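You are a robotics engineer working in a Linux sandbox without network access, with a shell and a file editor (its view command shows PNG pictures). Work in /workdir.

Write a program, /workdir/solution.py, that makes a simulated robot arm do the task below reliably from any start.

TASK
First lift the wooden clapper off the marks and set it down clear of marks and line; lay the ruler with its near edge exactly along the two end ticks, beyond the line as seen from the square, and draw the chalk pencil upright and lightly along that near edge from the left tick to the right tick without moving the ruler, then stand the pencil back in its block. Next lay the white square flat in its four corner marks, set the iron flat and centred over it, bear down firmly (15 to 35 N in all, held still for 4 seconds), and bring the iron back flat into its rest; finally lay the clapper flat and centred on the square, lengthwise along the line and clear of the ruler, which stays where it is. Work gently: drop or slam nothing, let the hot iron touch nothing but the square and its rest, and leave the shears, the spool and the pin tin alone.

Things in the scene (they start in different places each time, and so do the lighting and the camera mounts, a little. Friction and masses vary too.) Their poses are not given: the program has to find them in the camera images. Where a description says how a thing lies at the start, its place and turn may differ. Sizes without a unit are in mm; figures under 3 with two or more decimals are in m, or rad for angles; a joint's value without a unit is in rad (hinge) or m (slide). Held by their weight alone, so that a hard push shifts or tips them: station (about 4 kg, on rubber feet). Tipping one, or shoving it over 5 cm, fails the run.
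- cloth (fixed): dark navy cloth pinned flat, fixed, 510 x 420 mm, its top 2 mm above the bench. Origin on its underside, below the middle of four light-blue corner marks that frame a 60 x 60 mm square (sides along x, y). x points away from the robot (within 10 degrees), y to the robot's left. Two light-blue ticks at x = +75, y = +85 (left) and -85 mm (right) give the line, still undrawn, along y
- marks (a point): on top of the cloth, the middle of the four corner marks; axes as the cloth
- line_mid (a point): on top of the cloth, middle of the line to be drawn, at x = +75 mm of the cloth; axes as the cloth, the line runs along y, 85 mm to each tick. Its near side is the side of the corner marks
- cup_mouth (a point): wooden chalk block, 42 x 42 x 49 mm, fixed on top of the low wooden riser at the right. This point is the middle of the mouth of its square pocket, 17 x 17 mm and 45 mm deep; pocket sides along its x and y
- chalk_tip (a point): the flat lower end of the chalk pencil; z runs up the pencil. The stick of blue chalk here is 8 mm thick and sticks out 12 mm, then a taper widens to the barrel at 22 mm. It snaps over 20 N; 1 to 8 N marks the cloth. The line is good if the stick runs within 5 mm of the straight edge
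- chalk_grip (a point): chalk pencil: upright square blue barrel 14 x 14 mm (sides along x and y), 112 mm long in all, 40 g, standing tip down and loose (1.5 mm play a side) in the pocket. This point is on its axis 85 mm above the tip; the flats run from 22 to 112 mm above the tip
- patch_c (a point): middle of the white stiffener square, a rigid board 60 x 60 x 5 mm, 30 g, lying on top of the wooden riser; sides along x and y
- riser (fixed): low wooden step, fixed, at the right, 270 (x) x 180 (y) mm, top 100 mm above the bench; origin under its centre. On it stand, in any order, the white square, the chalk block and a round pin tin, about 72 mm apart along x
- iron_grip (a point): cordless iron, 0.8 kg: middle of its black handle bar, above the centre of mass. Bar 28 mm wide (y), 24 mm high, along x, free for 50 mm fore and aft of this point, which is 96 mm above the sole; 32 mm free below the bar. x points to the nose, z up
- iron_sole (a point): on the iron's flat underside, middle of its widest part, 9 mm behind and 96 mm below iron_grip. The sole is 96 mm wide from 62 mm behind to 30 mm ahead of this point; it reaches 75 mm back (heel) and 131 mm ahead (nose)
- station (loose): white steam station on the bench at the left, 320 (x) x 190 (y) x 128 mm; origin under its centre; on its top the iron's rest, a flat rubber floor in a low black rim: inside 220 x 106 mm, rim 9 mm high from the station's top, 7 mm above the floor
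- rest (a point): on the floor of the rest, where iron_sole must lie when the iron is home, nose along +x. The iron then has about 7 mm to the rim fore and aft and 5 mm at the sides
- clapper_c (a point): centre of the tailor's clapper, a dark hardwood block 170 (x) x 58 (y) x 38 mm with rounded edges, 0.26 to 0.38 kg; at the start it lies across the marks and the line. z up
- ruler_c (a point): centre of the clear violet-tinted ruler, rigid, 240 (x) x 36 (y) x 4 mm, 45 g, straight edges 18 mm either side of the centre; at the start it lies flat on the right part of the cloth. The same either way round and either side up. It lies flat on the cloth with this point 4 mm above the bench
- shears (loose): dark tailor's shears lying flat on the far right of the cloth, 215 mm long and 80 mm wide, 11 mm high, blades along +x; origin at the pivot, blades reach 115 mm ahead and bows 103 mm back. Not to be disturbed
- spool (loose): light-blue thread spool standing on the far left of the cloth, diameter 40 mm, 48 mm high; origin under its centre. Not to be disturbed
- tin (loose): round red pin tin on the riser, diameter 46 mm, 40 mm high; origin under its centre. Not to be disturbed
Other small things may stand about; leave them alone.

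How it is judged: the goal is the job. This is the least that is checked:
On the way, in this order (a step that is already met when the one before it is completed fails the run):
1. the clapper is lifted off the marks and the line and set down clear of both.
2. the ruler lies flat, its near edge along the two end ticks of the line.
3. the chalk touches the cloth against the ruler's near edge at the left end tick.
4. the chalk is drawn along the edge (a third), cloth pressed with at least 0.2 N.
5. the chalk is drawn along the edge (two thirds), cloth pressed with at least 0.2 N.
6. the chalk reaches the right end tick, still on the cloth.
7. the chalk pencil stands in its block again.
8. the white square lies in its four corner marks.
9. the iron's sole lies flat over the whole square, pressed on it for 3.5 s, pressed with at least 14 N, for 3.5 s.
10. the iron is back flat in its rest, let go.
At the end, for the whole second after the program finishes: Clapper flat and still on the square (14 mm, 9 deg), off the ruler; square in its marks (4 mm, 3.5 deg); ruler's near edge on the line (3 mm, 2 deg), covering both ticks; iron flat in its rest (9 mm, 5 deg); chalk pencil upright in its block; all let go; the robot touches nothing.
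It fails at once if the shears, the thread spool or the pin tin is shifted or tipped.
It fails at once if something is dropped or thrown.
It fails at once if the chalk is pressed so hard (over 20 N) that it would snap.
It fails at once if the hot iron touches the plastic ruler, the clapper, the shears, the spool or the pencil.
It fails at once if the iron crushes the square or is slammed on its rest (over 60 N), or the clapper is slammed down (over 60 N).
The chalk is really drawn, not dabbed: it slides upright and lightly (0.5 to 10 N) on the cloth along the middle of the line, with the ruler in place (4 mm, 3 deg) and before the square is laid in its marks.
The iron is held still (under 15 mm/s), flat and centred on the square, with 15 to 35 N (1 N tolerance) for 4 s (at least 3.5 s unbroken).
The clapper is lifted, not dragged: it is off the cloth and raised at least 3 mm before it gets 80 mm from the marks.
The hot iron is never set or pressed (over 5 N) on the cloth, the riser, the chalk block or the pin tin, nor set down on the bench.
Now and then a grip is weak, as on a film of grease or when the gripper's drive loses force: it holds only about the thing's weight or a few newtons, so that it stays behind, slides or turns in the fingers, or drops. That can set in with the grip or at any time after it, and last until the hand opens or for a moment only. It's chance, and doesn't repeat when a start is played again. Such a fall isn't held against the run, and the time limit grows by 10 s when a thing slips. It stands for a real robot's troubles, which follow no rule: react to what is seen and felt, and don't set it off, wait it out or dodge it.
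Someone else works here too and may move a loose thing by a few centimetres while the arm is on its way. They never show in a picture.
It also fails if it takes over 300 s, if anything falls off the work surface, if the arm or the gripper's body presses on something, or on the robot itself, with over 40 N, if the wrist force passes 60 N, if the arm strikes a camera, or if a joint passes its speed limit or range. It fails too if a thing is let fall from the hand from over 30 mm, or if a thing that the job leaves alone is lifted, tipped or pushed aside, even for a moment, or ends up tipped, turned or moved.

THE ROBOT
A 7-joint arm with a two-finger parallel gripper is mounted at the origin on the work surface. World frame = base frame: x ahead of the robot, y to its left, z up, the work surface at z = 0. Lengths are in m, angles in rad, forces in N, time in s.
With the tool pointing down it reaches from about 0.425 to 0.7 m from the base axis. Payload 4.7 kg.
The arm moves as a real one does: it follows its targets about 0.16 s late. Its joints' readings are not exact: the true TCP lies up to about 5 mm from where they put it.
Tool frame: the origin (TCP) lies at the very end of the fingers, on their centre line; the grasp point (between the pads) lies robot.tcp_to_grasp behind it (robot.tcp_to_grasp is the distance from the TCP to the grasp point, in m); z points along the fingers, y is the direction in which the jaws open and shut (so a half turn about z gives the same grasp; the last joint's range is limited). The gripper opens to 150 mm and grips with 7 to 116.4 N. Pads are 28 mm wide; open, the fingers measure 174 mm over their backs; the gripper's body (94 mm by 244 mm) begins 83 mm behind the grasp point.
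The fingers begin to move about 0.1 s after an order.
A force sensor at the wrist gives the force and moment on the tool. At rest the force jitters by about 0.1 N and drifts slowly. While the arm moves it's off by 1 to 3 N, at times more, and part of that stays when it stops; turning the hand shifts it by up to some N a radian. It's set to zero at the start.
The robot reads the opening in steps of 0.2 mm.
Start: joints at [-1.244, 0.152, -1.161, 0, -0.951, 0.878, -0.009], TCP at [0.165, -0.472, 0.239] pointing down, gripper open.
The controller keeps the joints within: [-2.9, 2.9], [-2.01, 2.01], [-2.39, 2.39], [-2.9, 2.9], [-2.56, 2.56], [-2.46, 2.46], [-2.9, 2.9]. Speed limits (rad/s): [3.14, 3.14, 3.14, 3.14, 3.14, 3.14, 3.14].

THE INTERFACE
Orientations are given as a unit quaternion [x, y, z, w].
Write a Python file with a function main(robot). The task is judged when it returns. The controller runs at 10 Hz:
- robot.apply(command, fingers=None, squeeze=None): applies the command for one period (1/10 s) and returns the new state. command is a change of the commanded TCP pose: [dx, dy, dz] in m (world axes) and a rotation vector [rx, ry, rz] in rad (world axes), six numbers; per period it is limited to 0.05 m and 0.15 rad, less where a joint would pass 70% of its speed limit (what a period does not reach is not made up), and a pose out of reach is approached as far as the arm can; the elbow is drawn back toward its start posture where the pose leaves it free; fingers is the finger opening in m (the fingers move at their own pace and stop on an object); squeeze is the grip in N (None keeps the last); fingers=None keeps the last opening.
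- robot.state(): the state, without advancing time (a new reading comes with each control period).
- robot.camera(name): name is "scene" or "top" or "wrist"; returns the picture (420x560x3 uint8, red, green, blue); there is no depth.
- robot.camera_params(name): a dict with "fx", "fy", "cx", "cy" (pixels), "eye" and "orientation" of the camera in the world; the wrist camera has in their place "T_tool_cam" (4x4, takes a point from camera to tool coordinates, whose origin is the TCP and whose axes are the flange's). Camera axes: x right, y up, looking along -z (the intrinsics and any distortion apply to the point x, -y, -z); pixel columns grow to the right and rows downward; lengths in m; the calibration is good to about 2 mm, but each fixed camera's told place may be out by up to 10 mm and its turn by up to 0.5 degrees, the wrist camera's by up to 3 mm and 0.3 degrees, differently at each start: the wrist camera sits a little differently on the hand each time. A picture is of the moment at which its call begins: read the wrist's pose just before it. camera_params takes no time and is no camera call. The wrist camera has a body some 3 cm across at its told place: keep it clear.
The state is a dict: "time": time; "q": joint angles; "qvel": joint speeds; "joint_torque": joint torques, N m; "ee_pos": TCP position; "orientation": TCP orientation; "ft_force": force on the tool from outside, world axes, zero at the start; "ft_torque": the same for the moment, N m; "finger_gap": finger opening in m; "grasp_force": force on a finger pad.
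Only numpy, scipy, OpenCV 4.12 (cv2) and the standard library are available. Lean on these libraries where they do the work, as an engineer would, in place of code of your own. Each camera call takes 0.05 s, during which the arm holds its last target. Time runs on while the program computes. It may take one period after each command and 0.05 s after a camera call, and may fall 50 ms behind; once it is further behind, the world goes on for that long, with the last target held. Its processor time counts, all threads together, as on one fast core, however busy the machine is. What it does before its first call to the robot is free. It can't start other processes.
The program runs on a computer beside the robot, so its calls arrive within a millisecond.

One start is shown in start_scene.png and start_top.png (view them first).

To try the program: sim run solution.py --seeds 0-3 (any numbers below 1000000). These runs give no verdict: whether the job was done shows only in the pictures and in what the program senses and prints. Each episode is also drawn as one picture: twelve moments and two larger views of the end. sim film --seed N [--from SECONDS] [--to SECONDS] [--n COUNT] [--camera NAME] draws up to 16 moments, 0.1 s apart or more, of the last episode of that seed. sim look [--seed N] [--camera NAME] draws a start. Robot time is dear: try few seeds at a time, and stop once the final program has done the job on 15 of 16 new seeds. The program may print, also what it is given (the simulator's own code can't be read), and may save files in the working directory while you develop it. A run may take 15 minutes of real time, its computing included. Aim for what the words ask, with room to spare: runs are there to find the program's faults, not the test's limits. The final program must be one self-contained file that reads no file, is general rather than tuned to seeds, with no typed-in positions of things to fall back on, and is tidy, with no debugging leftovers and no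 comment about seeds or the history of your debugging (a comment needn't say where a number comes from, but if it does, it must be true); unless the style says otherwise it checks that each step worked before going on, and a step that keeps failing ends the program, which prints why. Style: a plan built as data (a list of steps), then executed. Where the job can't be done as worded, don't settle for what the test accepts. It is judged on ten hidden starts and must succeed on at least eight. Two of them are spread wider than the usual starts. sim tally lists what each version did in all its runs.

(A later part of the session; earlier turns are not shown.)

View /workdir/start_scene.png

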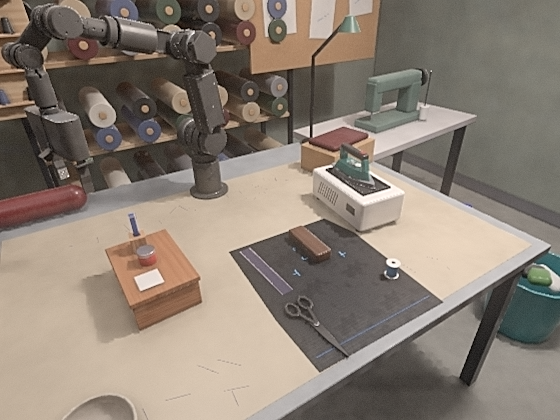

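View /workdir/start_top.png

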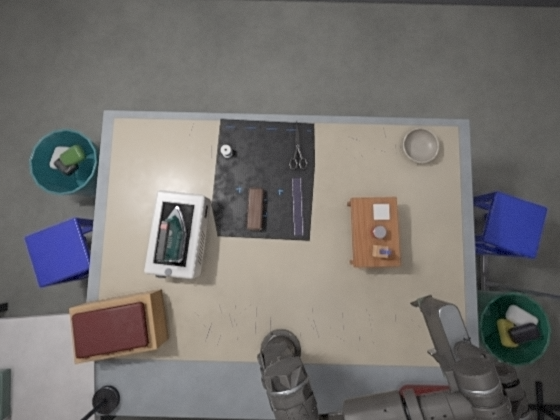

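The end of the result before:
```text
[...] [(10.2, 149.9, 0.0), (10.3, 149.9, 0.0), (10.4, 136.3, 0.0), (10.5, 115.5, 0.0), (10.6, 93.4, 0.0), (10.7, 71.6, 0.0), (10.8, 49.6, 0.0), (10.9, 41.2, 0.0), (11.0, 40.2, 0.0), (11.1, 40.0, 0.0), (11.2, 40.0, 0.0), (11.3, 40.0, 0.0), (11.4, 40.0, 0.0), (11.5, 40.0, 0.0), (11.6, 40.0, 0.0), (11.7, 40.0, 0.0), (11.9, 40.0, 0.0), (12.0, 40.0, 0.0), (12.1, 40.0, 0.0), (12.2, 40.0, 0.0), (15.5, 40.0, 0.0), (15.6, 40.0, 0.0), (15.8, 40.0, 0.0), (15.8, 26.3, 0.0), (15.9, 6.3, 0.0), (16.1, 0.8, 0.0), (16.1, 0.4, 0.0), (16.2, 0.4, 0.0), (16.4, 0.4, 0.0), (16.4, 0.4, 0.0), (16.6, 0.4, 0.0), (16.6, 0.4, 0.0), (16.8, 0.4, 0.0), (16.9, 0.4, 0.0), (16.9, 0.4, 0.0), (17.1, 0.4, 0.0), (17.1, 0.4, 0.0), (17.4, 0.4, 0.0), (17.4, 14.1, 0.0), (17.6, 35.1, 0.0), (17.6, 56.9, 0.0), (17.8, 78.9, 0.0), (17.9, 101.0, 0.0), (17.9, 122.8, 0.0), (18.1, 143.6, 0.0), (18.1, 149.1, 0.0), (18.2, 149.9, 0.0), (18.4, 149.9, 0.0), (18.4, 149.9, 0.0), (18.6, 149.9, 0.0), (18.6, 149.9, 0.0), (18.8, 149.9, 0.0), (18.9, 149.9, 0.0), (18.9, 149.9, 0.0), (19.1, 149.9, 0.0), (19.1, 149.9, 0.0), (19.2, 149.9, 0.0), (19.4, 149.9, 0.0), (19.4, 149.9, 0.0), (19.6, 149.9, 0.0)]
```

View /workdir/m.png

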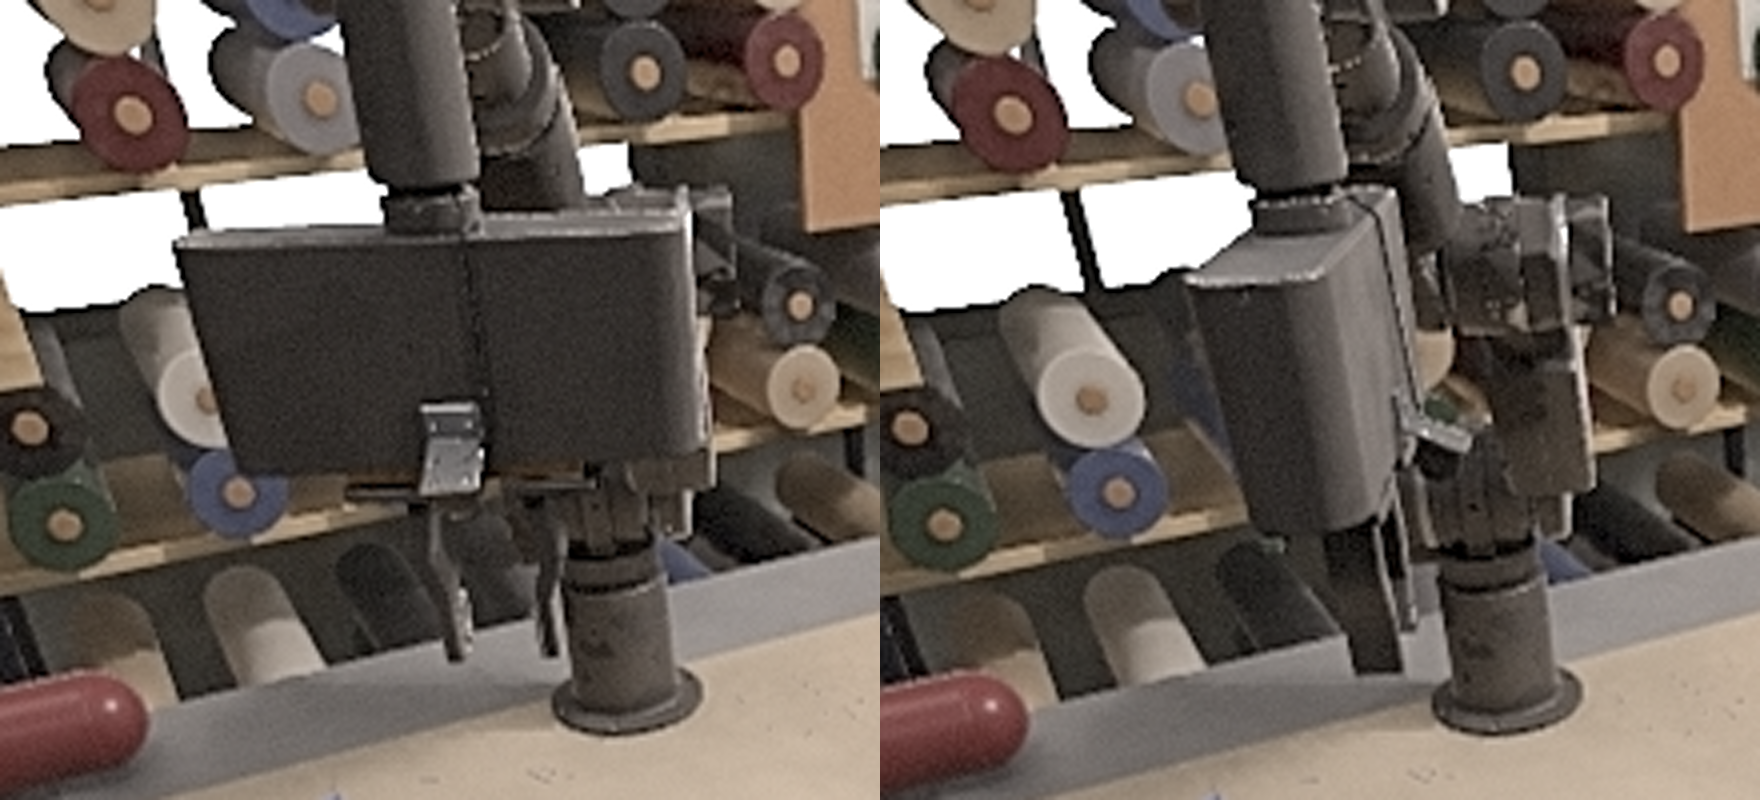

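```bash
cd /workdir; cat > ol.py <<'E'
import pickle,cv2,numpy as np
from scipy.spatial.transform import Rotation as R
np.set_printoptions(precision=4,suppress=True,linewidth=200)
def cam(s):
    p=s['par']
    if 'eye' in p: return R.from_quat(p['orientation']).as_matrix(),p['eye']
    Rt=R.from_quat(s['st']['orientation']).as_matrix();T=p['T_tool_cam']
    return Rt@T[:3,:3],s['st']['ee_pos']+Rt@T[:3,3]
def proj(s,P):
    Rc,e=cam(s);p=s['par'];c=(P-e)@Rc
    return np.stack([p['cx']+p['fx']*c[...,0]/-c[...,2],p['cy']+p['fy']*c[...,1]/c[...,2]],-1)
def ortho(s,x0,x1,y0,y1,z,r=.001,grid=True):
    X,Y=np.meshgrid(np.arange(x1,x0,-r),np.arange(y1,y0,-r),indexing='ij')
    uv=proj(s,np.stack([X,Y,X*0+z],-1)).astype('f4')
    o=cv2.remap(s['img'][...,::-1].copy(),uv,None,cv2.INTER_CUBIC)
    if grid:
      for x in np.arange(np.ceil(x0*20)/20,x1,.05):
        for y in np.arange(np.ceil(y0*20)/20,y1,.05):
            q=(int(round((y1-y)/r)),int(round((x1-x)/r)));cv2.circle(o,q,1,(0,255,0),-1)
            if abs(x*10-round(x*10))<.01 and abs(y*10-round(y*10))<.01: cv2.putText(o,'%.1f,%.1f'%(x,y),q,0,.35,(0,255,255))
    return o
def mont(I,n,f):
    I=list(I);h=max(i.shape[0] for i in I);w=max(i.shape[1] for i in I)
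    I=[cv2.copyMakeBorder(i,0,h-i.shape[0],0,w-i.shape[1],0) for i in I]
    while len(I)%n: I.append(I[0]*0)
    cv2.imwrite(f,np.vstack([np.hstack(I[i:i+n]) for i in range(0,len(I),n)]))
E
python3 -c "
from ol import *
S,L=pickle.load(open('d/ex2.pkl','rb'))
W=[s for s in S if s['name']=='wrist']
a=[s for s in S if s['name']=='scene']
I=[ortho(W[4],.3,.75,-.5,.2,.002),ortho(W[0],.3,.75,-.55,.15,.1),ortho(W[12],.3,.75,.1,.8,.128),ortho(W[10],.3,.75,.1,.8,.236)]
for s in (a[3],a[4]):
    im=cv2.resize(s['img'][0:150,80:255,::-1],None,fx=4,fy=4,interpolation=cv2.INTER_CUBIC)[150:]
    Rt=R.from_quat(s['st']['orientation']).as_matrix()
    def pp(p): return tuple(((proj(s,s['st']['ee_pos']+Rt@np.array(p)*1e-3)-[80,0]+.5)*4-[0,150]).astype(int).tolist())
    c=[(47,122,-94.5),(47,-122,-94.5),(-47,-122,-94.5),(-47,122,-94.5)]
    for i in range(4): cv2.line(im,pp(c[i]),pp(c[i-1]),(0,255,0))
    cv2.circle(im,pp((0,0,0)),3,(0,0,255));cv2.circle(im,pp((-83,-9,-203)),3,(0,0,255))
    I.append(im)
mont(I,2,'m.png')
"; for s in $(seq 10 33); do sim look --seed $s --camera top; done | tail -1; python3 -c "
from ol import *
mont([cv2.resize(cv2.imread(f'pics/look_{i}.png')[100:330,120:450],None,fx=1.5,fy=1.5) for i in range(9,33)],4,'m2.png')"
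```

View /workdir/m.png

View /workdir/m2.png

```text
picture: /workdir/pics/look_32.png
```

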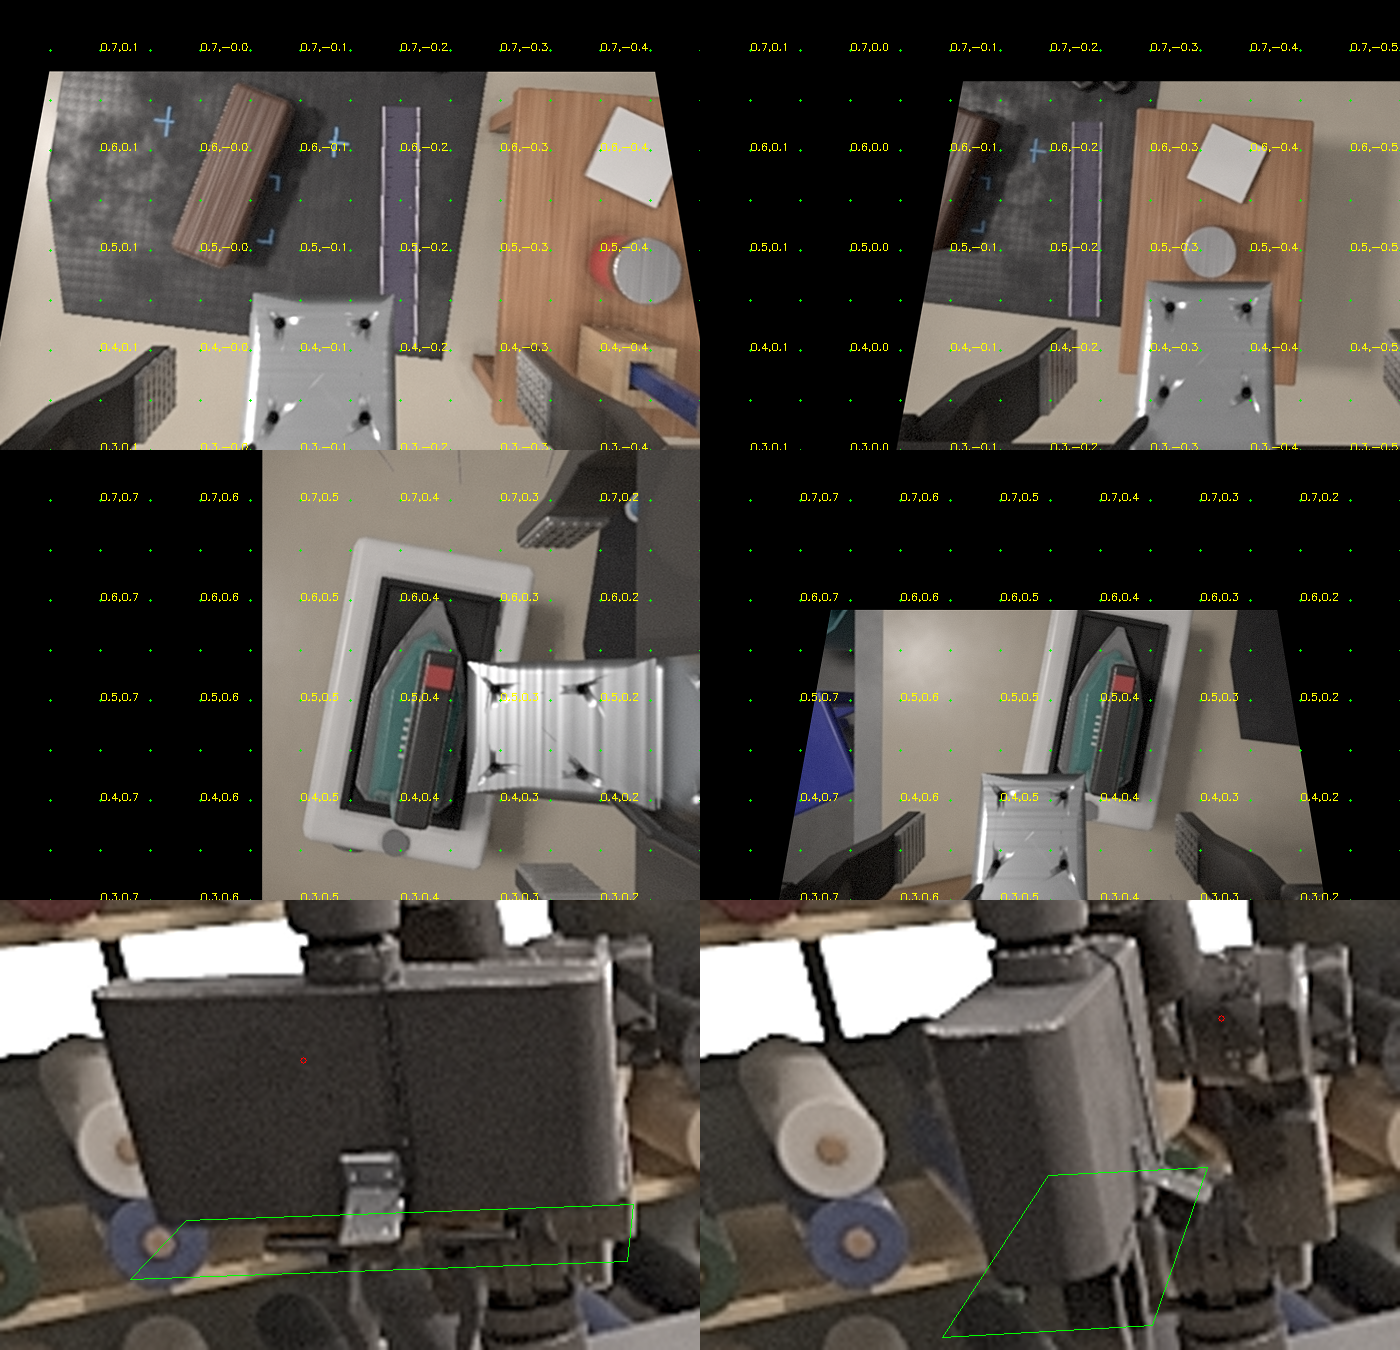

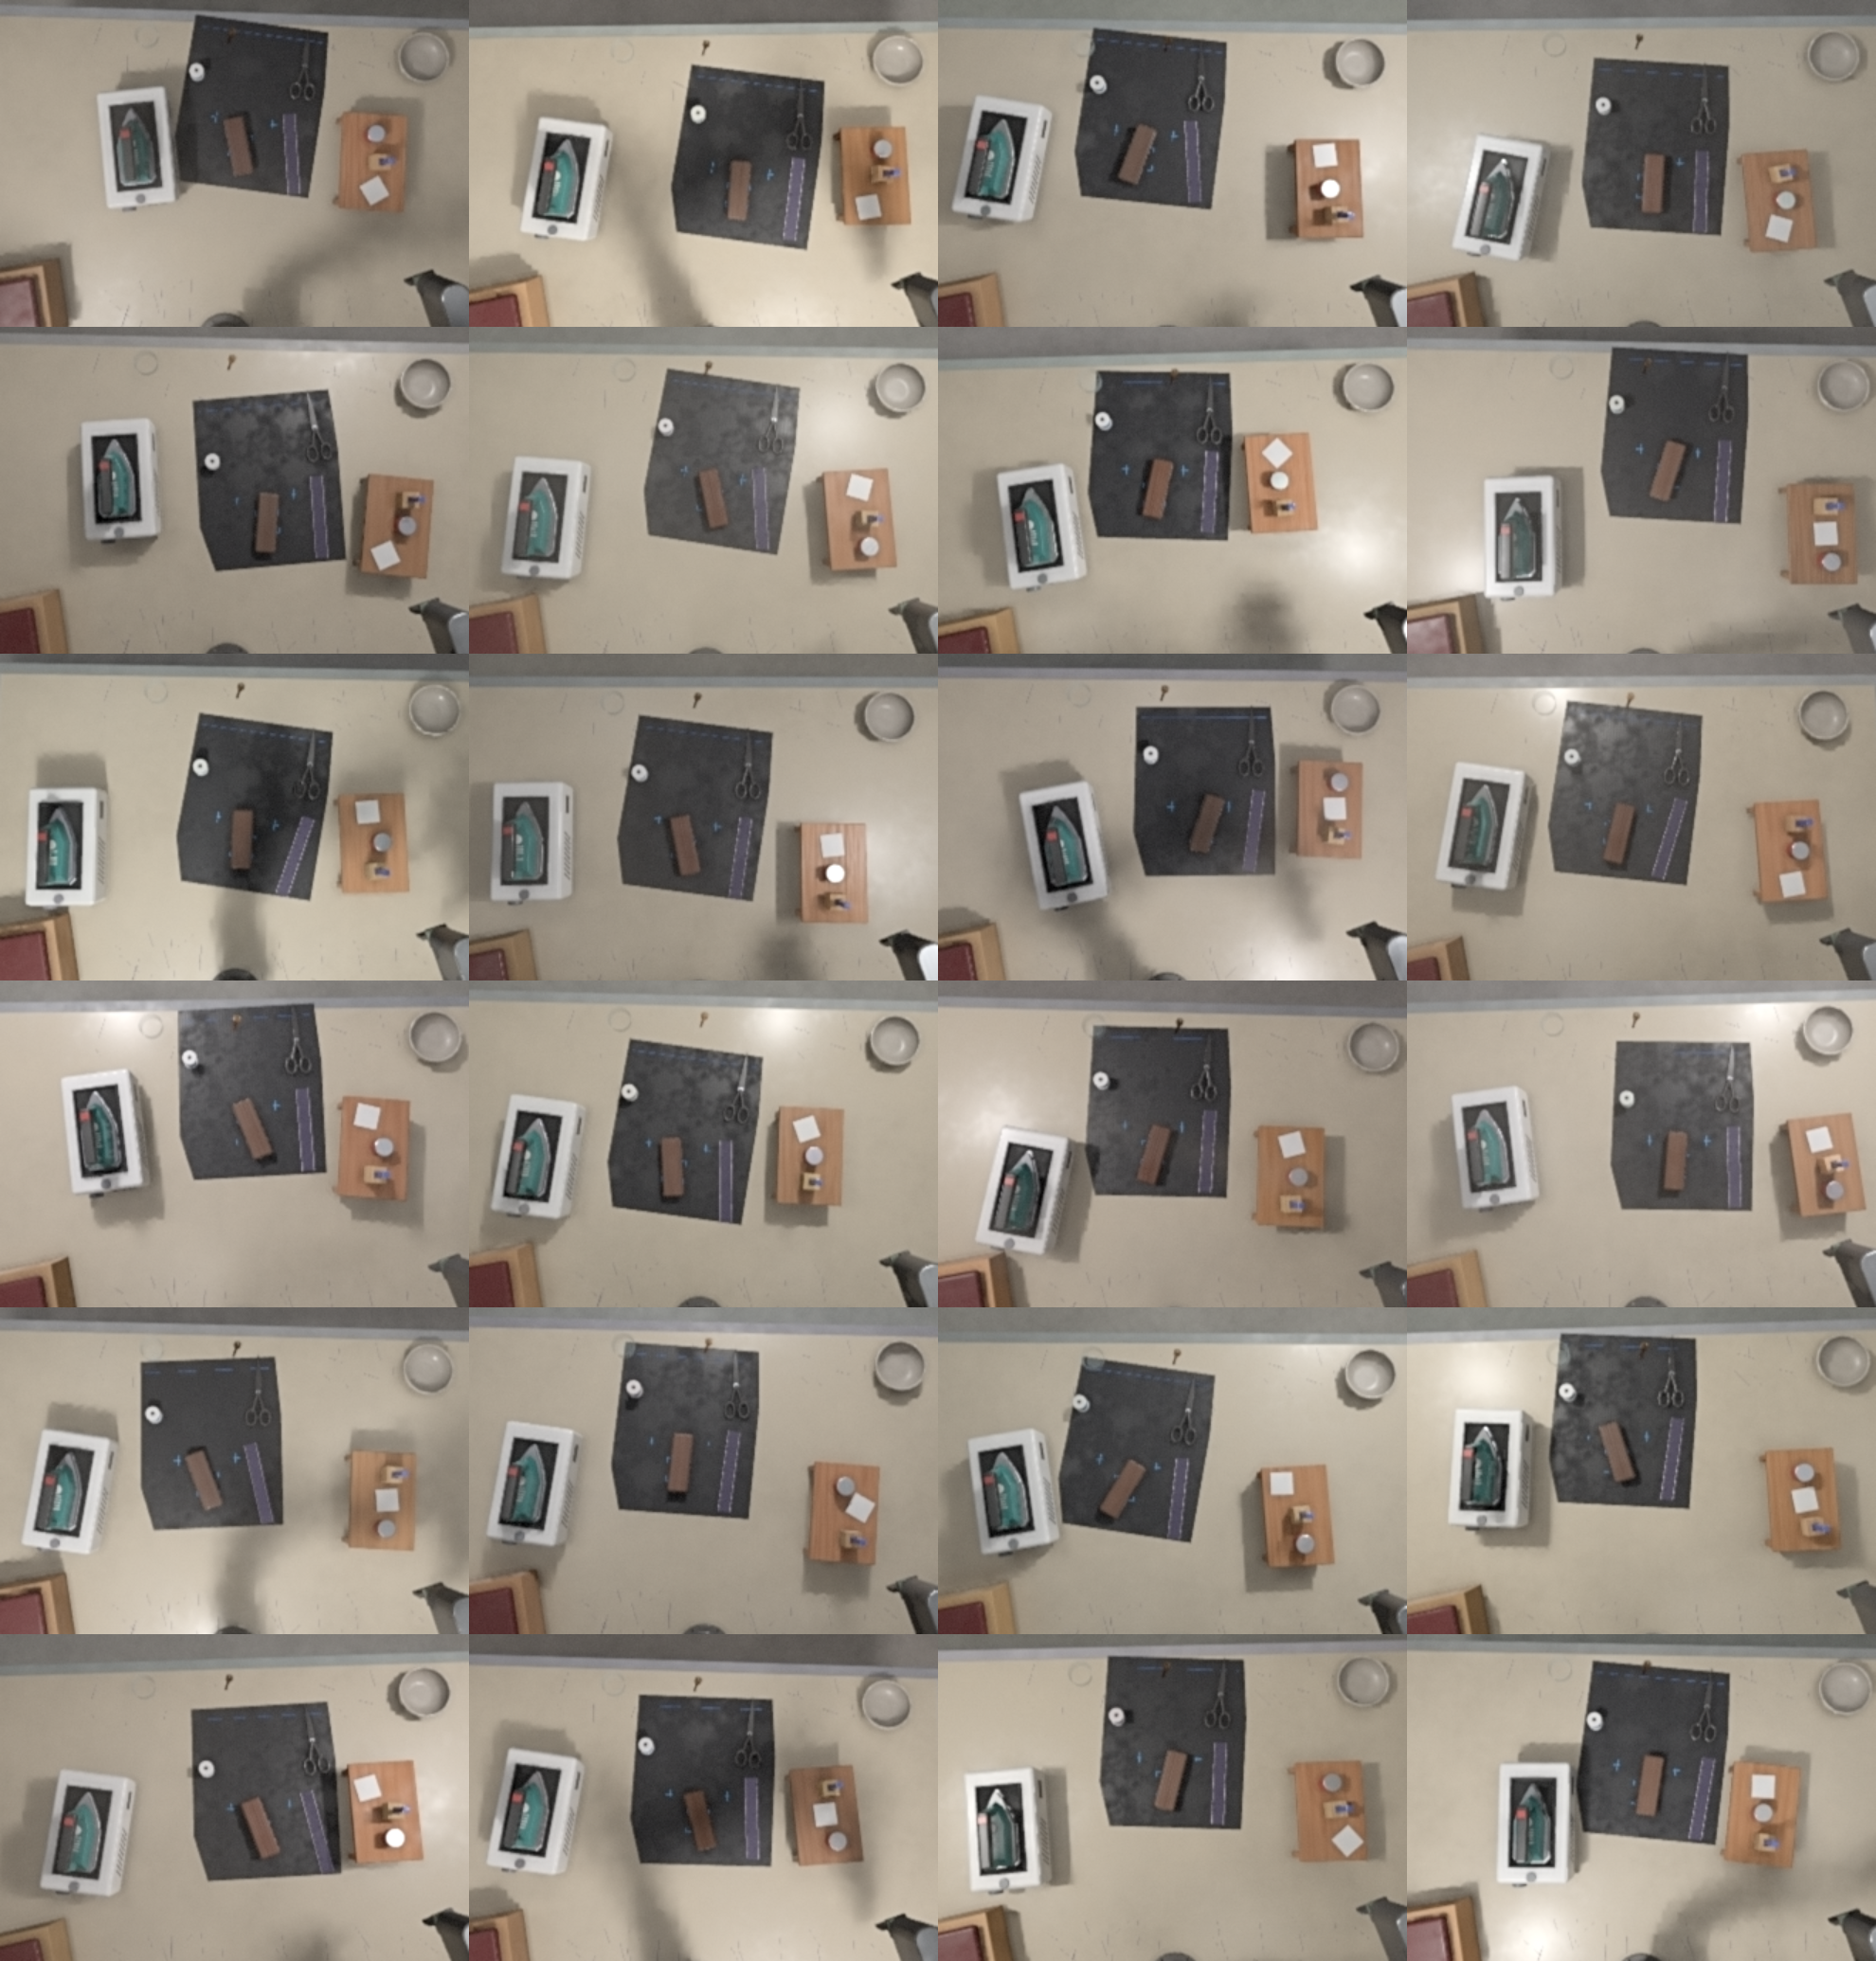

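```bash
cd /workdir; sed -i 's/s.p=s.st\[.ee_pos.\].copy(); s.R=R.from_quat(s.st\[.orientation.\])/s.p=np.array([.165,-.472,.239]); s.R=down(-1.235)/' exlib.py; cat exlib.py > ex3.py; cat >> ex3.py <<'E'
def touch(a,zmin,v=.008,F=4,verbose=False):
    f0=a.st['ft_force'][2]
    while a.p[2]>zmin:
        a.step(a.p-[0,0,v*.1],a.R)
        if verbose: print('  ',(a.p*1e3).round(1),(a.st['ee_pos']*1e3).round(1),(a.st['ft_force']-[0,0,f0]).round(1))
        if a.st['ft_force'][2]-f0>F: break
    print('touch',a.p[2],a.st['ee_pos'],a.st['ft_force']-[0,0,f0],a.st['ft_torque'])
    if verbose:
        for i in range(8):
            a.wait(1); print('  ',(a.p*1e3).round(1),(a.st['ee_pos']*1e3).round(1),(a.st['ft_force']-[0,0,f0]).round(1))
def main(robot):
    a=A(robot)
    a.move([.35,-.35,.3],down(-.6),v=.3)
    for p,y in [([.5,0,.25],0),([.5,0,.1],0),([.55,0,.06],0),([.55,.1,.1],0),([.55,-.1,.12],0),([.6,-.1,.2],1.57),([.6,-.1,.1],1.57),([.62,-.02,.06],1.57),([.55,-.1,.1],1.57),([.66,-.05,.15],2.6),([.6,.05,.2],-1.57),([.6,.08,.1],-1.57),([.6,0,.06],-1.57),([.66,0,.15],-2.6)]:
        a.move(p,down(y),v=.25,w=1.0);a.shot()
    a.move([.5,.1,.15],down(-.17),w=1.)
    a.wait(6,fingers=.05)
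    a.move([.48,.185,.05],down(-.17));touch(a,.01)
    a.move([.48,.185,.06],down(-.17));a.wait(6,fingers=.1);a.move([.48,.185,.05],down(-.17));touch(a,.01)
    a.move([.48,.185,.06],down(-.17));a.wait(6,fingers=.14);a.move([.48,.185,.05],down(-.17));touch(a,.01)
    a.move([.48,.16,.1],down(-.17));a.wait(6,fingers=.052)
    a.move([.48,.12,.015],down(0));touch(a,-.01,v=.005,verbose=True)
    a.move([.48,.12,.1],down(0));a.move([.522,-.153,.1],down(0));a.shot()
    a.move([.522,-.153,.02],down(0));a.shot();touch(a,-.01,v=.005,verbose=True);a.shot('scene')
    a.move([.522,-.153,.28],down(0));a.wait(6,fingers=.15)
    for p,y in [([.36,-.32,.24],0),([.39,-.31,.24],0),([.42,-.25,.24],-1.57),([.42,-.38,.24],1.57),([.52,-.32,.24],0),([.52,-.33,.16],0)]:
        if p[2]<.2: a.wait(5,fingers=.09)
        a.move(p,down(y),w=1.);a.shot()
    a.move([.45,-.2,.34],down(0));a.move([.42,.39,.34],down(-.17),v=.3);a.shot()
    a.move([.38,.39,.34],down(-.17));a.shot()
    a.move([.42,.39,.27],down(-.17));a.shot()
    a.move([.47,.383,.27],down(-.17));a.shot()
    pickle.dump((a.shots,a.log),open('d/ex3.pkl','wb'))
E
sim run ex3.py --seeds 2; python3 -c "
from ol import *
S,L=pickle.load(open('d/ex3.pkl','rb'))
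W=[s['img'][...,::-1] for s in S if s['name']=='wrist']
mont([w[:330] for w in W[14:]],3,'m.png')"
```

View /workdir/m.png

```text
seed 2: stopped at 25.51 s: the force at the wrist passed 60 N (25.51 s)
  peaks (forces smoothed over 0.04 s; joint_speed as a share of its limit): {'wrist_N': 60.94, 'joint_speed': 0.7}
  printed:
    t2.8 [ 0.35 -0.35  0.3 ] err [-0.0659  0.3353 -0.5318] [0.0191 0.0097 0.1159] q [-0.79  0.16 -1.01  0.   -0.97  1.   -0.2 ] F [0.2 0.3 3. ]
    t6.0 [0.5  0.   0.25] err [-0.2146 -0.68   -0.4745] [-0.0468 -0.0065 -0.0374] q [-0.01  0.15 -1.13 -0.   -0.95  0.9  -0.01] F [-0.   0.8  3.1]
    t7.8 [0.5 0.  0.1] err [-0.0397  0.1397 -0.3242] [ 0.0105 -0.0311  0.0142] q [-0.01  0.18 -1.46  0.   -0.87  0.63 -0.01] F [-0.1  0.9  3.1]
    t9.1 [0.55 0.   0.06] err [ 0.2242  0.1286 -0.4534] [ 0.0096 -0.0858  0.0086] q [-0.01  0.34 -1.37  0.   -0.8   0.63 -0.01] F [0.1 0.8 3. ]
    t10.7 [0.55 0.1  0.1 ] err [-0.351   0.5976  0.1846] [ 0.058  -0.0366  0.0363] q [ 0.17  0.33 -1.28  0.   -0.82  0.71  0.17] F [0.2 0.8 3. ]
    t12.8 [ 0.55 -0.1   0.12] err [-0.7093 -0.2472 -0.5404] [-0.0369  0.0698  0.003 ] q [-0.19  0.33 -1.24 -0.   -0.84  0.74 -0.19] F [0.1 0.9 3. ]
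    t16.1 [ 0.6 -0.1  0.2] err [-0.2012  0.0604 -0.5275] [0.01   0.0013 0.0406] q [-0.17  0.45 -0.9   0.   -0.82  0.96 -1.74] F [-1.8  0.9  3.1]
    t17.6 [ 0.6 -0.1  0.1] err [ 0.0847  0.0181 -0.2664] [ 0.0022 -0.046   0.0054] q [-0.17  0.47 -1.11  0.   -0.78  0.78 -1.74] F [-1.6  0.8  3.1]
    t19.1 [ 0.62 -0.02  0.06] err [-0.4646 -2.7729 -0.656 ] [ 0.0117  0.0111 -0.2627] q [-0.04  0.53 -1.13  0.   -0.75  0.74 -1.61] F [-1.7  1.1  3. ]
    t20.6 [ 0.55 -0.1   0.1 ] err [-0.4101  0.0564 -0.5947] [ 0.0169  0.0338 -0.0017] q [-0.19  0.34 -1.27  0.   -0.83  0.7  -1.76] F [-1.6  1.   2.9]
    t23.1 [ 0.66 -0.05  0.15] err [-0.4139  0.0102 -0.5723] [0.0116 0.0183 0.0024] q [-0.08  0.62 -0.8   0.   -0.75  0.98 -2.68] F [-2.2 -0.2  3.2]
seed 2 drawn, picture: /workdir/pics/film_3_2.png
1 run
Traceback (most recent call last):
  File "<string>", line 3, in <module>
    S,L=pickle.load(open('d/ex3.pkl','rb'))
                    ~~~~^^^^^^^^^^^^^^^^^^
FileNotFoundError: [Errno 2] No such file or directory: 'd/ex3.pkl'
```

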